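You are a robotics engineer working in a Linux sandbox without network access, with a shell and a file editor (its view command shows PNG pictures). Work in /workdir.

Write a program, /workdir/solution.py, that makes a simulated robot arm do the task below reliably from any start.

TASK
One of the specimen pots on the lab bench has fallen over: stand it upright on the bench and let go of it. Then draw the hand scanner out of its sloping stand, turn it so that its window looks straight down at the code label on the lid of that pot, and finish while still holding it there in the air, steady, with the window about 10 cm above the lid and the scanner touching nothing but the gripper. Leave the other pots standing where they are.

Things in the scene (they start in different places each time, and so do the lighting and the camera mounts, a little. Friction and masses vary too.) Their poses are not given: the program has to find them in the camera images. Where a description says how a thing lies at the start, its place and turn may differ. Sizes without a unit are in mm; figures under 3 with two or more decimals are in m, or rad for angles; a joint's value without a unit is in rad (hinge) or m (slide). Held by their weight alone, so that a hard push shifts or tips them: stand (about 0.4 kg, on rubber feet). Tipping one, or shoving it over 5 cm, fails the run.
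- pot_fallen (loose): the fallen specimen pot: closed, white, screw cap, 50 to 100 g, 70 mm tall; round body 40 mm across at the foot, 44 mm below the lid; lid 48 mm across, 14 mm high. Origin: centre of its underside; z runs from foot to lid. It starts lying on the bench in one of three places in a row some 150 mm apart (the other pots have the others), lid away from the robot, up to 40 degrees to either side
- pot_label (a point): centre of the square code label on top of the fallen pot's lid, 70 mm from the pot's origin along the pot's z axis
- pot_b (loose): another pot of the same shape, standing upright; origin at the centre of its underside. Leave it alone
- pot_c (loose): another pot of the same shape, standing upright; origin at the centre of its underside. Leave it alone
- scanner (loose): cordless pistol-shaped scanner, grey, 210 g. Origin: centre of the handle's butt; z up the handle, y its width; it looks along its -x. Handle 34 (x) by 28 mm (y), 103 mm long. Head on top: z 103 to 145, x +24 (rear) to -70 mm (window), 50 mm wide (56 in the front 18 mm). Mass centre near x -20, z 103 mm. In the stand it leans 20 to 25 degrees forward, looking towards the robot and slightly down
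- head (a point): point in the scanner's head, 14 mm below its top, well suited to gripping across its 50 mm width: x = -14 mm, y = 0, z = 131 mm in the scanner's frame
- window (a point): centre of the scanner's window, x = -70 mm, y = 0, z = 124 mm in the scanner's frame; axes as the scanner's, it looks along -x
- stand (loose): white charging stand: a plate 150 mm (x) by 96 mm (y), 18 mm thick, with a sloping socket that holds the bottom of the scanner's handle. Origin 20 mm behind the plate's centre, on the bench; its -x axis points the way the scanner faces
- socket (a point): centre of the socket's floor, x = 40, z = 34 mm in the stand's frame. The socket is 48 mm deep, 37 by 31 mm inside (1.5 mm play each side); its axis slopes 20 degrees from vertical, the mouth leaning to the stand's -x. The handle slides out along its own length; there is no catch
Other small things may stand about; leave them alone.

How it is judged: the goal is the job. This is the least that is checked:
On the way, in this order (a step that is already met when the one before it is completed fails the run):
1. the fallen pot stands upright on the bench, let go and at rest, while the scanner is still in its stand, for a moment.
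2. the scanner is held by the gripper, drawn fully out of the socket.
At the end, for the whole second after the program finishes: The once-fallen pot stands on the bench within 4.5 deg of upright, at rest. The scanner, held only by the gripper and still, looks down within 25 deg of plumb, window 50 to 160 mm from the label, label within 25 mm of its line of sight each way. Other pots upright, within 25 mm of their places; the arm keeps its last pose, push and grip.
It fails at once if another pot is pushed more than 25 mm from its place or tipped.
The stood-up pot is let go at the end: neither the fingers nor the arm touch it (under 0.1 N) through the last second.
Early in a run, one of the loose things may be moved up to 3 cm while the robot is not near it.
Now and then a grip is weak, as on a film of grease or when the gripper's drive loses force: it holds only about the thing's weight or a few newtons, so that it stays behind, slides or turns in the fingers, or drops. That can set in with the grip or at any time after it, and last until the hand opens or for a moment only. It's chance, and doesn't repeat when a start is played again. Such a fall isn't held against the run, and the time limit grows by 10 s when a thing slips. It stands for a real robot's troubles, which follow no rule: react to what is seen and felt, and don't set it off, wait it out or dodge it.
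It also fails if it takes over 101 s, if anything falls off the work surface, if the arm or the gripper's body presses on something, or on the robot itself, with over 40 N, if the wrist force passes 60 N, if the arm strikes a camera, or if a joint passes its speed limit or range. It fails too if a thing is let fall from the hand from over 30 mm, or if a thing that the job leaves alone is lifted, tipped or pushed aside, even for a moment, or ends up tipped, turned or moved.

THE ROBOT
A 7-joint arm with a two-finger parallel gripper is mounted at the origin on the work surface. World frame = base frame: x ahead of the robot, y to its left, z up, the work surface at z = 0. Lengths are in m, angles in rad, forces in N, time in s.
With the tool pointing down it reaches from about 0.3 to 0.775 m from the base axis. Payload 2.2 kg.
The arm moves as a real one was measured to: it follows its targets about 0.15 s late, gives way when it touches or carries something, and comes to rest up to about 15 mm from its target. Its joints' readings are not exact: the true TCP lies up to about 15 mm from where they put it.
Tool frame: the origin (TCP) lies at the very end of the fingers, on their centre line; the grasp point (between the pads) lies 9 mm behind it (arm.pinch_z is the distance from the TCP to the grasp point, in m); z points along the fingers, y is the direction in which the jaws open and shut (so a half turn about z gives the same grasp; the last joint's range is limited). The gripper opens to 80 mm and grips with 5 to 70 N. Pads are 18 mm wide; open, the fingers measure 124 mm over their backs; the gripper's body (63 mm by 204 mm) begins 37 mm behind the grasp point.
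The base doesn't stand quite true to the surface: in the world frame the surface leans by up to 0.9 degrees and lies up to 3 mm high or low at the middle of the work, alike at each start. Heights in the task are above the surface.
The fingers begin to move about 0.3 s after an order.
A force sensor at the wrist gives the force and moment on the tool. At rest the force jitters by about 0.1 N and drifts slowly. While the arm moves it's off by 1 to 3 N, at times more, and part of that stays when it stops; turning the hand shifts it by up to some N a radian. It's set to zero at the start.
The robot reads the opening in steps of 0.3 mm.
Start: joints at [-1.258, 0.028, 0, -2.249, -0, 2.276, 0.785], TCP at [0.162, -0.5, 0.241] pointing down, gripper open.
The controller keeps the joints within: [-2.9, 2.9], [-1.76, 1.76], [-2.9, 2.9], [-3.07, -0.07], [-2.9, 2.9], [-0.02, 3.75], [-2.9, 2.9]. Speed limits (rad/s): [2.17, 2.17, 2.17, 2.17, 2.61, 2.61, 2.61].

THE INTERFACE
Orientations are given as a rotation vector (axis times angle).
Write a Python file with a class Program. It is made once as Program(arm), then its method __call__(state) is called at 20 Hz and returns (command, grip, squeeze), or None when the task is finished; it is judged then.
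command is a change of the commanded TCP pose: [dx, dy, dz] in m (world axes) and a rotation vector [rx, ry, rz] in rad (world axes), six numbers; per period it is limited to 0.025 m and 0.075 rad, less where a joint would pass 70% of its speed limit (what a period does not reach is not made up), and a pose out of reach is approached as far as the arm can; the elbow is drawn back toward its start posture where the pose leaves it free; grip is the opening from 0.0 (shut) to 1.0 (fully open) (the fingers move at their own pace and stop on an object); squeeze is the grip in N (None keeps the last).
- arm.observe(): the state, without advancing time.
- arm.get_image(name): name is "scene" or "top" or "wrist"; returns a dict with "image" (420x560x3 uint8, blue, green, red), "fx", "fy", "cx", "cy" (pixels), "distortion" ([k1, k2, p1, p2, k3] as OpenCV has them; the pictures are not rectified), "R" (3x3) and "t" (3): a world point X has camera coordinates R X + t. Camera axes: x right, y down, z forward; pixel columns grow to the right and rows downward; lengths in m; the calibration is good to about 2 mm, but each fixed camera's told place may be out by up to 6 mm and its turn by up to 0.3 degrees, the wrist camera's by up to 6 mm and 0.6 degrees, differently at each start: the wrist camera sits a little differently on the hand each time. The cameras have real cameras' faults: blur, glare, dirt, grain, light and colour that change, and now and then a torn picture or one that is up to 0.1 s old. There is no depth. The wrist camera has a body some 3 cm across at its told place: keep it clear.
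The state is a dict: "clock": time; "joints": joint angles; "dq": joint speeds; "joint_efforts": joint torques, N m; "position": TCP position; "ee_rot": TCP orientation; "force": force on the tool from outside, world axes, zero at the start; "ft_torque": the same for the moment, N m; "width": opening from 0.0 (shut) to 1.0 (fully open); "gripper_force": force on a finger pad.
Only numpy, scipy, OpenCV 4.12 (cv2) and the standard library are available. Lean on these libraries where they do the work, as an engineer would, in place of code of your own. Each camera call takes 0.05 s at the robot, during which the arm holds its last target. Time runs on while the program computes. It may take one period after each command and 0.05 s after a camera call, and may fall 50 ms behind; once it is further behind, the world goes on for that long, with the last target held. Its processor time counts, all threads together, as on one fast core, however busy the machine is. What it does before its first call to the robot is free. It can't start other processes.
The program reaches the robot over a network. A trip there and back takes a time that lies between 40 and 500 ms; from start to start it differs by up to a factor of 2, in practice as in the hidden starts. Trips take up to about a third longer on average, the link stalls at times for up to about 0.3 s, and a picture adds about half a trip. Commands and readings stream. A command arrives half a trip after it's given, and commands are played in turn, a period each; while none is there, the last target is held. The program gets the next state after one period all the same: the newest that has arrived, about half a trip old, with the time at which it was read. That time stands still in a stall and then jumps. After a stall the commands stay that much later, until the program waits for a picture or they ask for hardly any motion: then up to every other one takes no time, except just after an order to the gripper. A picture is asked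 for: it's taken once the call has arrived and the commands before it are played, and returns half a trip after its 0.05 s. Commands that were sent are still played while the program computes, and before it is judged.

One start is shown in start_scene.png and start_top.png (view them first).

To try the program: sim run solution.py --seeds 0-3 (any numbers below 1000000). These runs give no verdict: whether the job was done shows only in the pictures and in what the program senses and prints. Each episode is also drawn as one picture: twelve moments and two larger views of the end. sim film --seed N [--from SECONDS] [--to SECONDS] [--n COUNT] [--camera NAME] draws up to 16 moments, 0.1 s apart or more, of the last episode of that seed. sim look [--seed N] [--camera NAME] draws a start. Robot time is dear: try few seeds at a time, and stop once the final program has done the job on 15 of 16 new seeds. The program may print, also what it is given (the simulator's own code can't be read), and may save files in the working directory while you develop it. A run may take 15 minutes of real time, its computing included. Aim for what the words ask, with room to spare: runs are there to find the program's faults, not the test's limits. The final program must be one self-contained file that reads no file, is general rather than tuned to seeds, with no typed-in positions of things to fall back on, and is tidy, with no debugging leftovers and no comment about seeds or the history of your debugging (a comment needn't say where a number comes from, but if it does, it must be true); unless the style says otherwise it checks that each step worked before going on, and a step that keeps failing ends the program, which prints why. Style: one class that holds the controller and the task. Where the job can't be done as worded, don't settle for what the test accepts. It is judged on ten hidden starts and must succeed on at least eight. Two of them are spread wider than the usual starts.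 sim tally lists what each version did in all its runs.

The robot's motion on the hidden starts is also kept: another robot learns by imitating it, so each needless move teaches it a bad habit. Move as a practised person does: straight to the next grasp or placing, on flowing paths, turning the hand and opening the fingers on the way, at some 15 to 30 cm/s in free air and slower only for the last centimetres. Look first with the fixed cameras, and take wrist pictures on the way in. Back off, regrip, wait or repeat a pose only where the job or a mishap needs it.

View /workdir/start_scene.png

View /workdir/start_top.png

```bash
cd /workdir; ls -la; sim --help; sim run --help; sim look --help; sim film --help; nproc; python3 -c "import scipy, cv2, numpy; print(scipy.__version__, cv2.__version__, numpy.__version__)"
```

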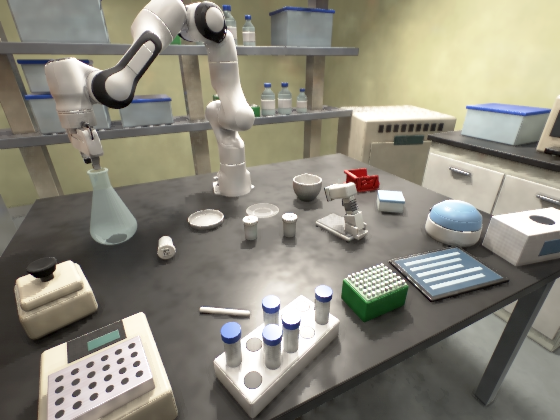

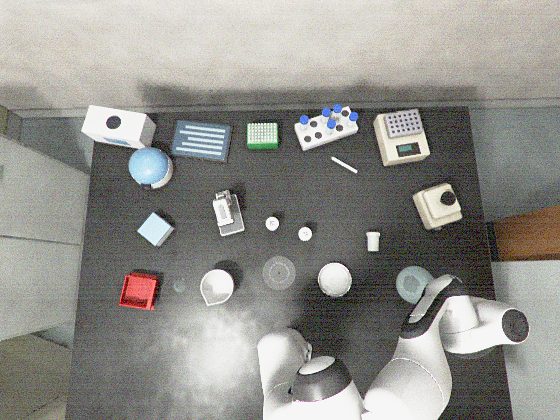

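```text
total 848
drwxr-xr-x  3 agent agent   4096 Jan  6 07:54 .
drwxr-xr-x 23 root  root    4096 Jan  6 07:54 ..
drwxr-xr-x  2 agent agent   4096 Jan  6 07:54 pics
-rw-r--r--  1 agent agent 303363 Jan  1  1970 start_scene.png
-rw-r--r--  1 agent agent 547754 Jan  1  1970 start_top.png
usage: sim [-h] {run,look,film,tally} ...

positional arguments:
  {run,look,film,tally}

options:
  -h, --help            show this help message and exit
usage: sim run [-h] [--seeds SEEDS] [--film] program

positional arguments:
  program

options:
  -h, --help     show this help message and exit
  --seeds SEEDS
  --film
usage: sim look [-h] [--seed SEED] [--camera CAMERA]

options:
  -h, --help       show this help message and exit
  --seed SEED
  --camera CAMERA
usage: sim film [-h] [--seed SEED] [--from START] [--to STOP] [--n N]
                [--camera CAMERA]

options:
  -h, --help       show this help message and exit
  --seed SEED
  --from START
  --to STOP
  --n N
  --camera CAMERA
4
1.16.1 4.12.0 2.3.5
```

```bash
cd /workdir; for s in 0 1 2 3; do sim look --seed $s; done; sim look --seed 0 --camera wrist; ls pics; sim tally
```

```text
picture: /workdir/pics/look_1.png
picture: /workdir/pics/look_2.png
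picture: /workdir/pics/look_3.png
picture: /workdir/pics/look_4.png
picture: /workdir/pics/look_5.png
look_1.png
look_2.png
look_3.png
look_4.png
look_5.png
no runs yet
```

```bash
cd /workdir; python3 -c "
import cv2,numpy as np
ims=[cv2.imread(f'pics/look_{i}.png') for i in range(1,6)]
print([i.shape for i in ims])"
```

View /workdir/pics/look_1.png

View /workdir/pics/look_5.png

```text
[(420, 560, 3), (420, 560, 3), (420, 560, 3), (420, 560, 3), (420, 560, 3)]
```

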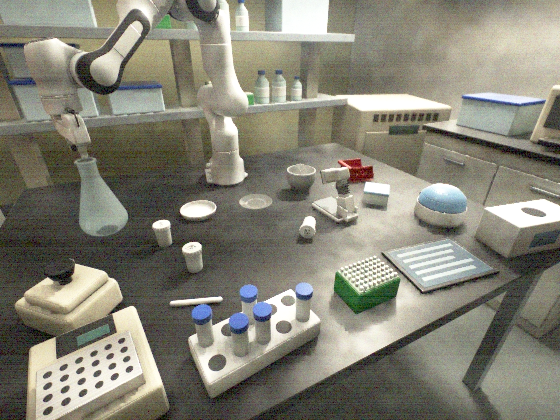

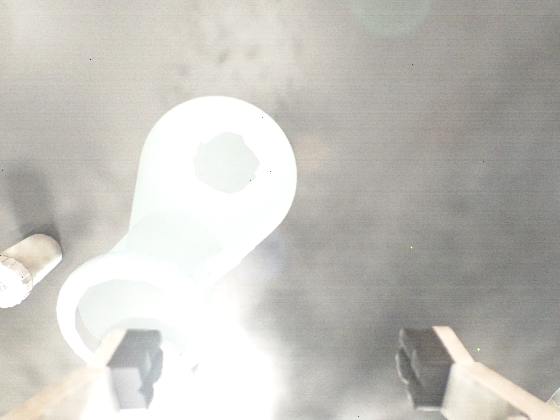

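```bash
cd /workdir; mkdir -p dev data; cat > dev/cap.py <<'E'
import numpy as np, pickle, time, os
class Program:
    def __init__(s, arm):
        s.arm=arm
        print([a for a in dir(arm) if not a.startswith('_')], arm.pinch_z)
        st=arm.observe(); out={'st':st}
        for n in ['scene','top','wrist','scene','top']:
            im=arm.get_image(n); out.setdefault(n,[]).append(im)
            print(n, arm.observe()['clock'])
        k=len([f for f in os.listdir('/workdir/data') if f.startswith('cap')])
        pickle.dump(out,open(f'/workdir/data/cap_{time.time():.3f}.pkl','wb'))
        np.set_printoptions(precision=4,suppress=True)
        print(st)
        for n in ['scene','top','wrist']:
            d=out[n][0]; print(n,{k:v for k,v in d.items() if k!='image'}, -np.array(d['R']).T@d['t'])
    def __call__(s,st): return None
E
time sim run dev/cap.py --seeds 0-1; ls data
```

```text
seed 0: ran (2.69 s)
  peaks (forces smoothed over 0.04 s; joint_speed as a share of its limit): {'wrist_N': 0.06, 'joint_speed': 0.0}
  printed:
    ['PlanningError', 'get_image', 'observe', 'pinch_z'] 0.0088
    scene 0.1833
    top 0.475
    wrist 0.7167
    scene 1.0
    top 1.3167
    {'clock': 0.0, 'joints': array([-1.2581,  0.0313,  0.0001, -2.2481, -0.    ,  2.2764,  0.7854]), 'dq': array([-0.0009, -0.0006, -0.0009, -0.0001,  0.0003,  0.0013,  0.0001]), 'joint_efforts': array([ -0.499 , -30.1391,  -0.3658,  21.3114,   0.4723,   2.4152,
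            -0.0287]), 'position': array([ 0.1615, -0.4995,  0.2395]), 'ee_rot': array([-2.5389,  1.8473,  0.0039]), 'force': array([0., 0., 0.]), 'ft_torque': array([-0.0037, -0.0024, -0.0056]), 'gripper_force': 0.0, 'width': 1.0017391304347827}
    scene {'fx': 294.62222222222226, 'fy': 294.62222222222226, 'cx': 279.5, 'cy': 209.5, 'distortion': array([ 0.003 , -0.0001,  0.    ,  0.    ,  0.    ]), 'R': array([[ 0.451 ,  0.8923,  0.0172],
           [ 0.438 , -0.2045, -0.8754],
           [-0.7776,  0.4024, -0.4831]]), 't': array([-0.2342, -0.1307,  1.3262])} [ 1.1942 -0.3514  0.5303]
    top {'fx': 320.55625000000003, 'fy': 320.6525, 'cx': 281.67, 'cy': 203.83875, 'distortion': array([-0.0326,  0.0369, -0.0002, -0.0002, -0.0128]), 'R': array([[-0.0263, -0.9996, -0.0102],
           [-0.9769,  0.0279, -0.2119],
           [ 0.2121,  0.0044, -0.9772]]), 't': array([0.0038, 0.5312, 1.139 ])} [ 0.2775 -0.016   1.2257]
    wrist {'fx': 342.04625000000004, 'fy': 341.6525, 'cx': 281.25, 'cy': 212.81625, 'distortion': array([-0.0547,  0.0613, -0.0006,  0.001 , -0.0202]), 'R': array([[-0.9511, -0.3089,  0.0005],
           [-0.2867,  0.8834,  0.3706],
           [-0.115 ,  0.3523, -0.9288]]), 't': array([-0.0034,  0.4392,  0.532 ])} [ 0.1839 -0.5765  0.3314]
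seed 1: ran (2.94 s)
  peaks (forces smoothed over 0.04 s; joint_speed as a share of its limit): {'wrist_N': 0.06, 'joint_speed': 0.0}
  printed:
    ['PlanningError', 'get_image', 'observe', 'pinch_z'] 0.0088
    scene 0.225
    top 0.575
    wrist 0.8833
    scene 1.225
    top 1.5583
    {'clock': 0.0, 'joints': array([-1.2581,  0.0313,  0.0001, -2.2481,  0.    ,  2.2764,  0.7854]), 'dq': array([-0.0008, -0.0003,  0.0007,  0.0006,  0.0004,  0.0007,  0.0003]), 'joint_efforts': array([ -0.4914, -30.0829,  -0.3387,  21.3783,   0.5223,   2.4368,
            -0.0296]), 'position': array([ 0.1615, -0.4995,  0.2395]), 'ee_rot': array([-2.5389,  1.8473,  0.0039]), 'force': array([0., 0., 0.]), 'ft_torque': array([ 0.0055, -0.0127,  0.0038]), 'gripper_force': 0.0, 'width': 1.0017391304347827}
    scene {'fx': 294.62222222222226, 'fy': 294.62222222222226, 'cx': 279.5, 'cy': 209.5, 'distortion': array([ 0.003 , -0.0001,  0.    ,  0.    ,  0.    ]), 'R': array([[ 0.4776,  0.8783,  0.022 ],
           [ 0.4017, -0.196 , -0.8945],
           [-0.7813,  0.4361, -0.4465]]), 't': array([-0.2556, -0.1142,  1.3177])} [ 1.1975 -0.3725  0.4918]
    top {'fx': 320.55625000000003, 'fy': 320.6525, 'cx': 281.67, 'cy': 203.83875, 'distortion': array([-0.0326,  0.0369, -0.0002, -0.0002, -0.0128]), 'R': array([[-0.0408, -0.999 , -0.0176],
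           [-0.9746,  0.0437, -0.2195],
           [ 0.22  ,  0.0082, -0.9755]]), 't': array([0.027 , 0.5269, 1.1589])} [ 0.2597 -0.0056  1.2466]
    wrist {'fx': 342.04625000000004, 'fy': 341.6525, 'cx': 281.25, 'cy': 212.81625, 'distortion': array([-0.0547,  0.0613, -0.0006,  0.001 , -0.0202]), 'R': array([[-0.9511, -0.3089,  0.0005],
           [-0.2867,  0.8834,  0.3706],
           [-0.115 ,  0.3523, -0.9288]]), 't': array([-0.0034,  0.4392,  0.532 ])} [ 0.1839 -0.5765  0.3314]
2 run
cap_1799222207.325.pkl
cap_1799222207.705.pkl

real	0m6.317s
user	0m0.032s
sys	0m0.004s
```

```bash
cd /workdir; cat > dev/cap.py <<'E'
import numpy as np, pickle, time, os
class Program:
    def __init__(s, arm):
        st=arm.observe(); out={'st':st}
        for n in ['scene','top']:
            im=arm.get_image(n); out.setdefault(n,[]).append(im)
        pickle.dump(out,open(f'/workdir/data/cap_{time.time():.3f}.pkl','wb'))
    def __call__(s,st): return None
E
for s in $(seq 2 23); do sim run dev/cap.py --seeds $s | head -1; done; i=0; for f in data/cap_*; do mv $f data/s$i.pkl; i=$((i+1)); done
cat > dev/mont.py <<'E'
import pickle,cv2,numpy as np
for n,crop in [('top',(slice(120,340),slice(130,450))),('scene',(slice(120,340),slice(110,430)))]:
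  for b in range(2):
    t=[]
    for s in range(b*12,b*12+12):
        d=pickle.load(open(f'data/s{s}.pkl','rb'))
        im=cv2.resize(d[n][0]['image'][crop],None,fx=1.5,fy=1.5,interpolation=cv2.INTER_CUBIC)
        cv2.putText(im,str(s),(5,20),0,.7,(0,0,255),2); t.append(im)
    cv2.imwrite(f'pics/m_{n}{b}.png',np.vstack([np.hstack(t[i*4:i*4+4]) for i in range(3)]))
E
python3 dev/mont.py
```

View /workdir/pics/m_top0.png

View /workdir/pics/m_scene0.png

View /workdir/pics/m_top1.png

View /workdir/pics/m_scene1.png

```text
seed 2: ran (2.16 s)
seed 3: ran (2.14 s)
seed 4: ran (1.81 s)
seed 5: ran (2.08 s)
seed 6: ran (1.92 s)
seed 7: ran (1.88 s)
seed 8: ran (2.07 s)
seed 9: ran (2.11 s)
seed 10: ran (2.12 s)
seed 11: ran (2.19 s)
seed 12: ran (1.97 s)
seed 13: ran (2.21 s)
seed 14: ran (1.94 s)
seed 15: ran (2.01 s)
seed 16: ran (2.13 s)
seed 17: ran (1.97 s)
seed 18: ran (1.82 s)
seed 19: ran (1.97 s)
seed 20: ran (2.18 s)
seed 21: ran (1.96 s)
seed 22: ran (1.98 s)
seed 23: ran (2.06 s)
```

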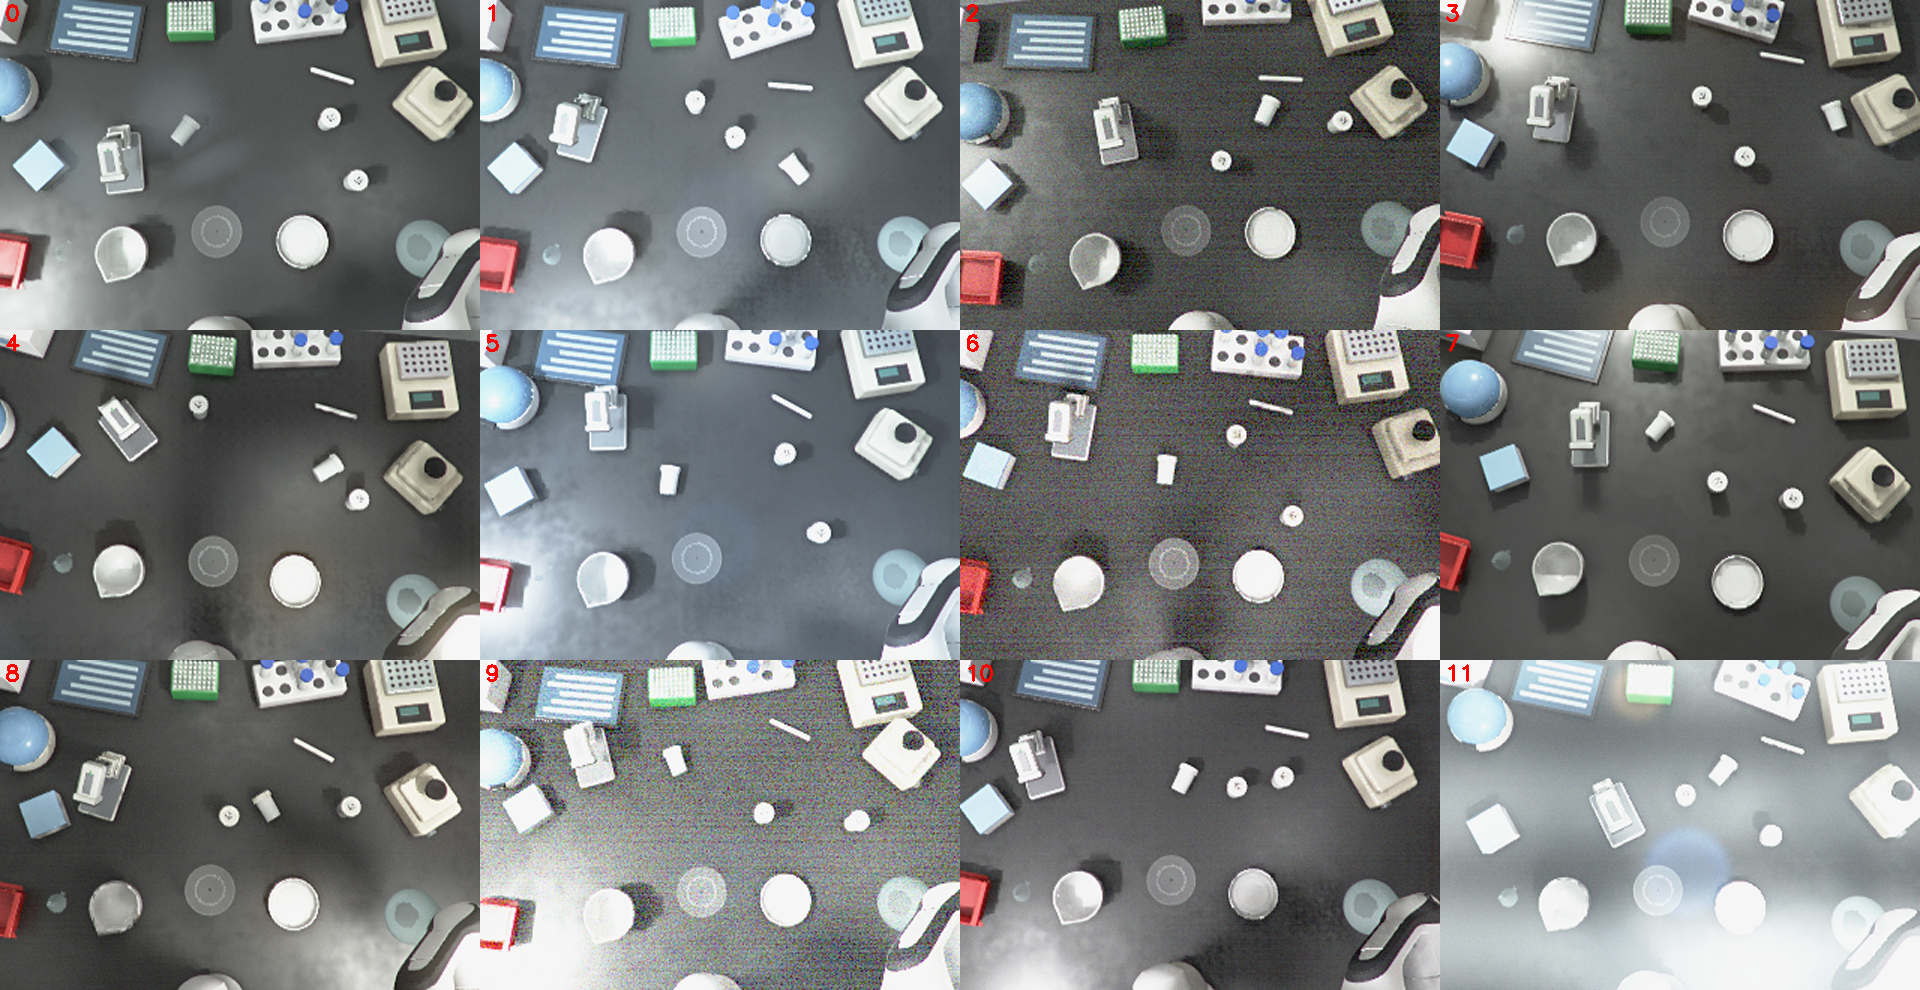

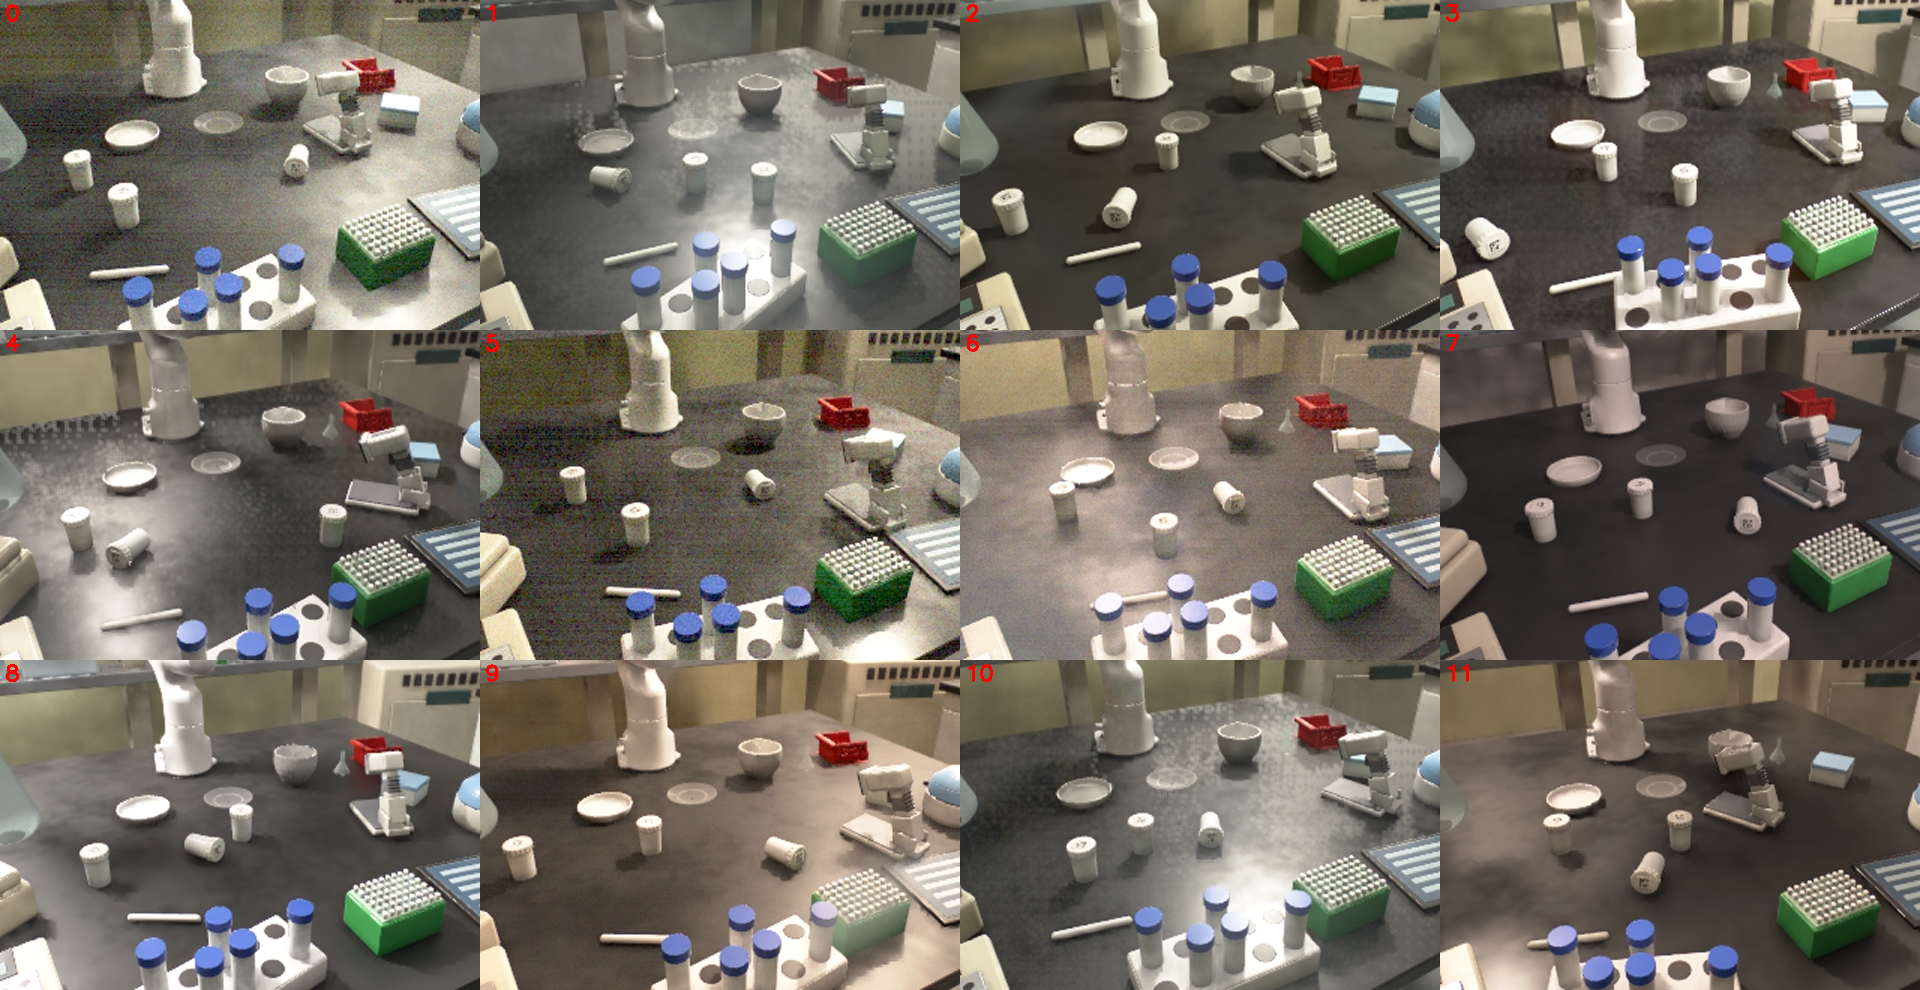

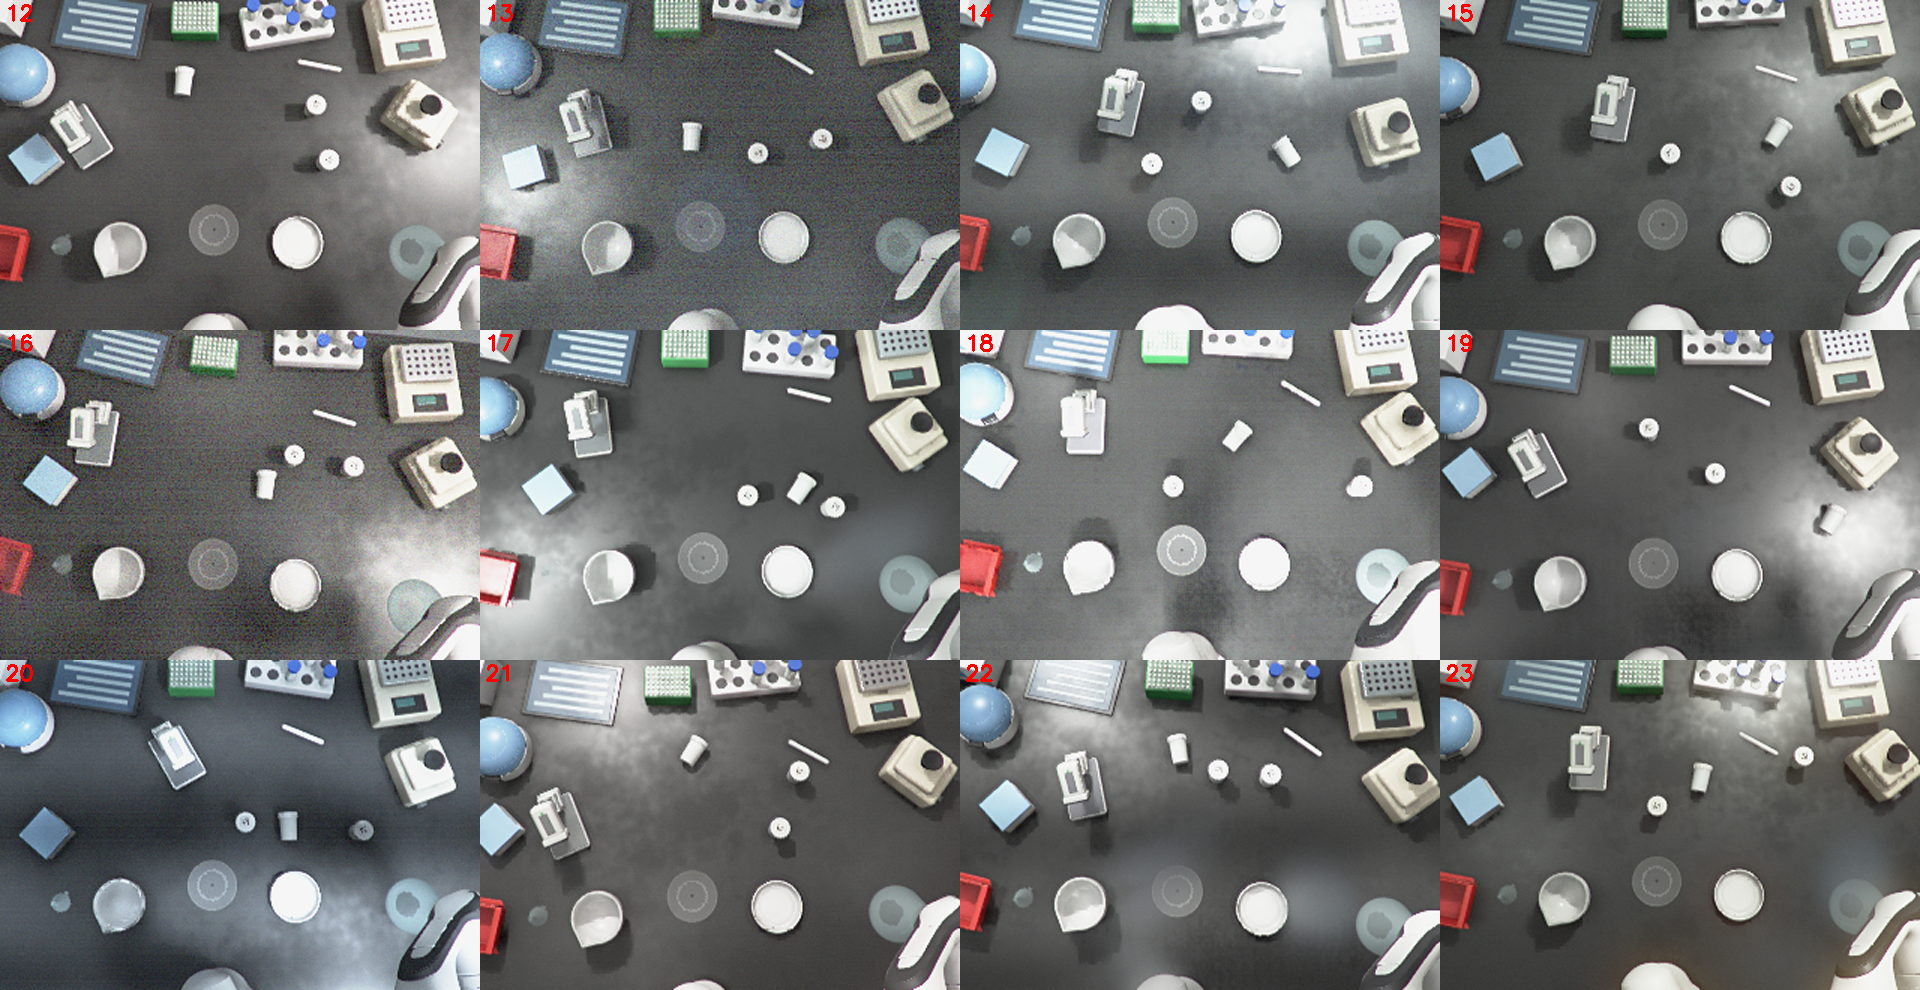

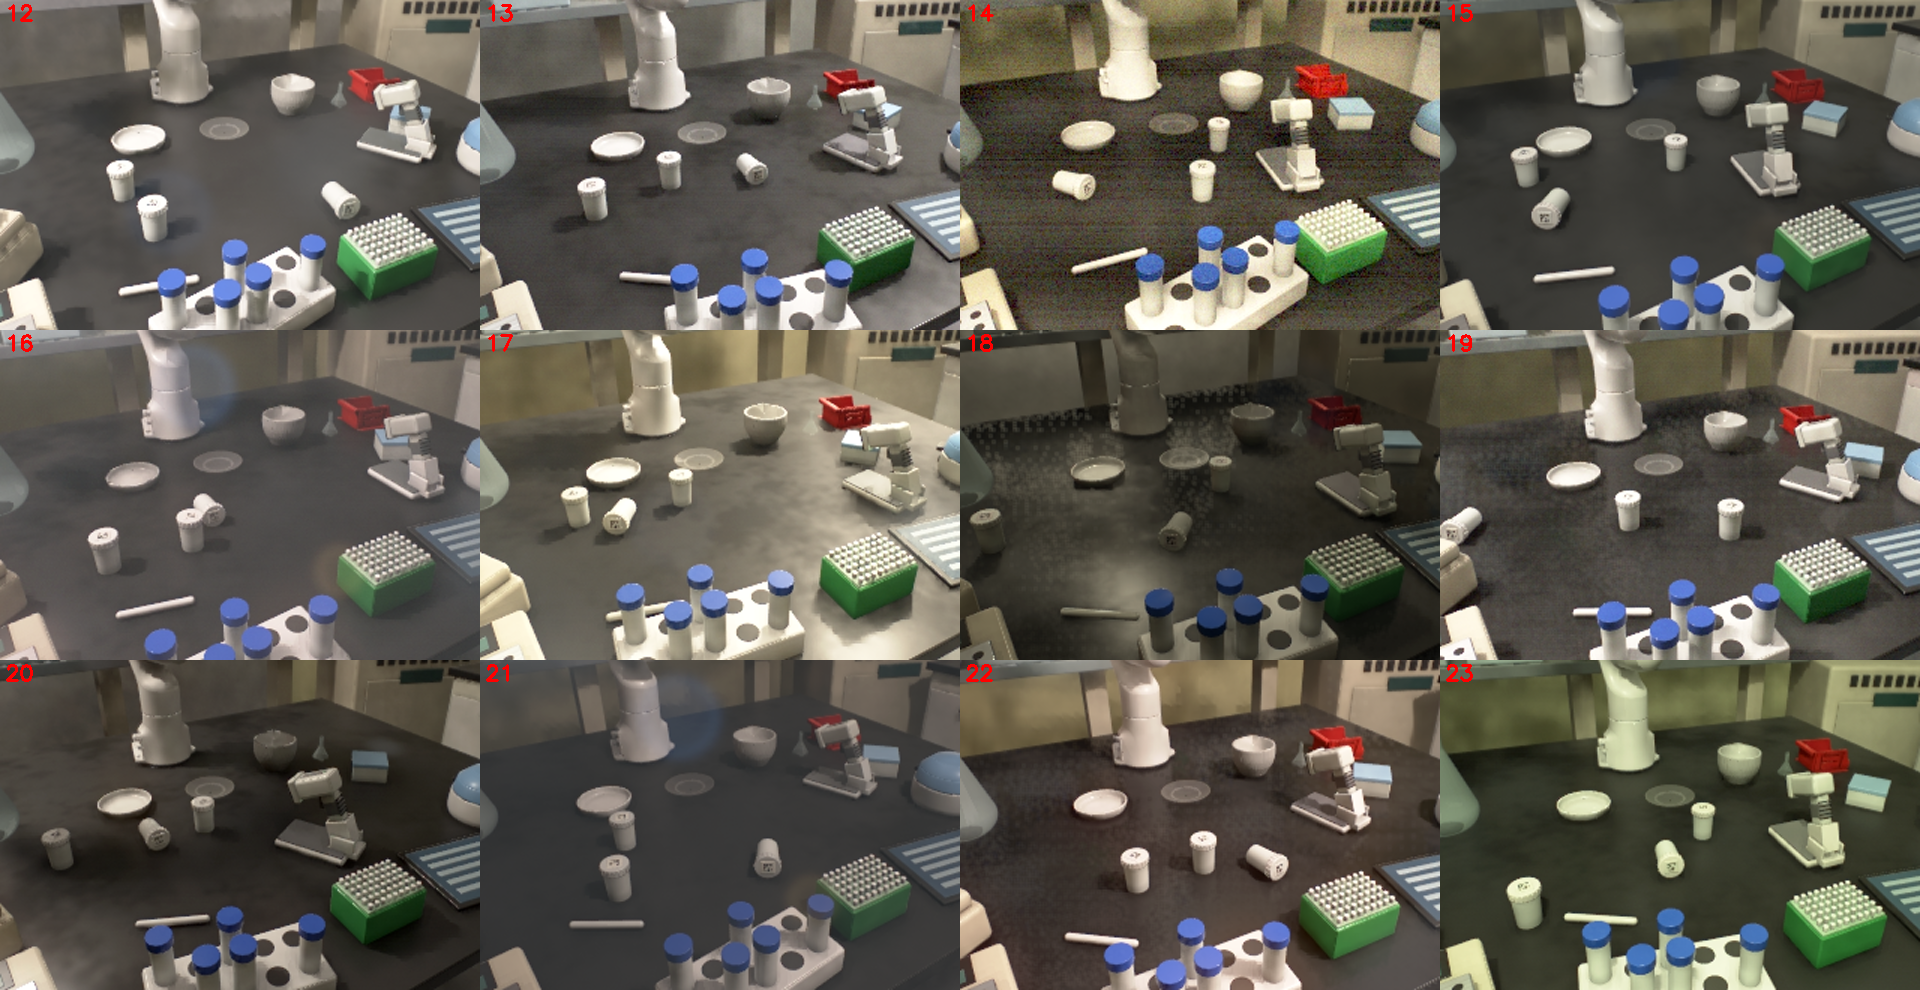

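```bash
cd /workdir; python3 -c "
import pickle,cv2,numpy as np
def c(s,n,x,y,w=45):
    im=pickle.load(open(f'data/s{s}.pkl','rb'))[n][0]['image']
    return cv2.resize(im[y-w:y+w,x-w:x+w],(540,540),interpolation=cv2.INTER_CUBIC)
a=np.hstack([c(20,'scene',325,225),c(4,'scene',370,210),c(23,'scene',355,225)])
b=np.hstack([c(20,'top',248,185),c(4,'top',215,185),c(23,'top',230,185)])
cv2.imwrite('pics/z.png',np.vstack([a,b]))
"
```

View /workdir/pics/z.png

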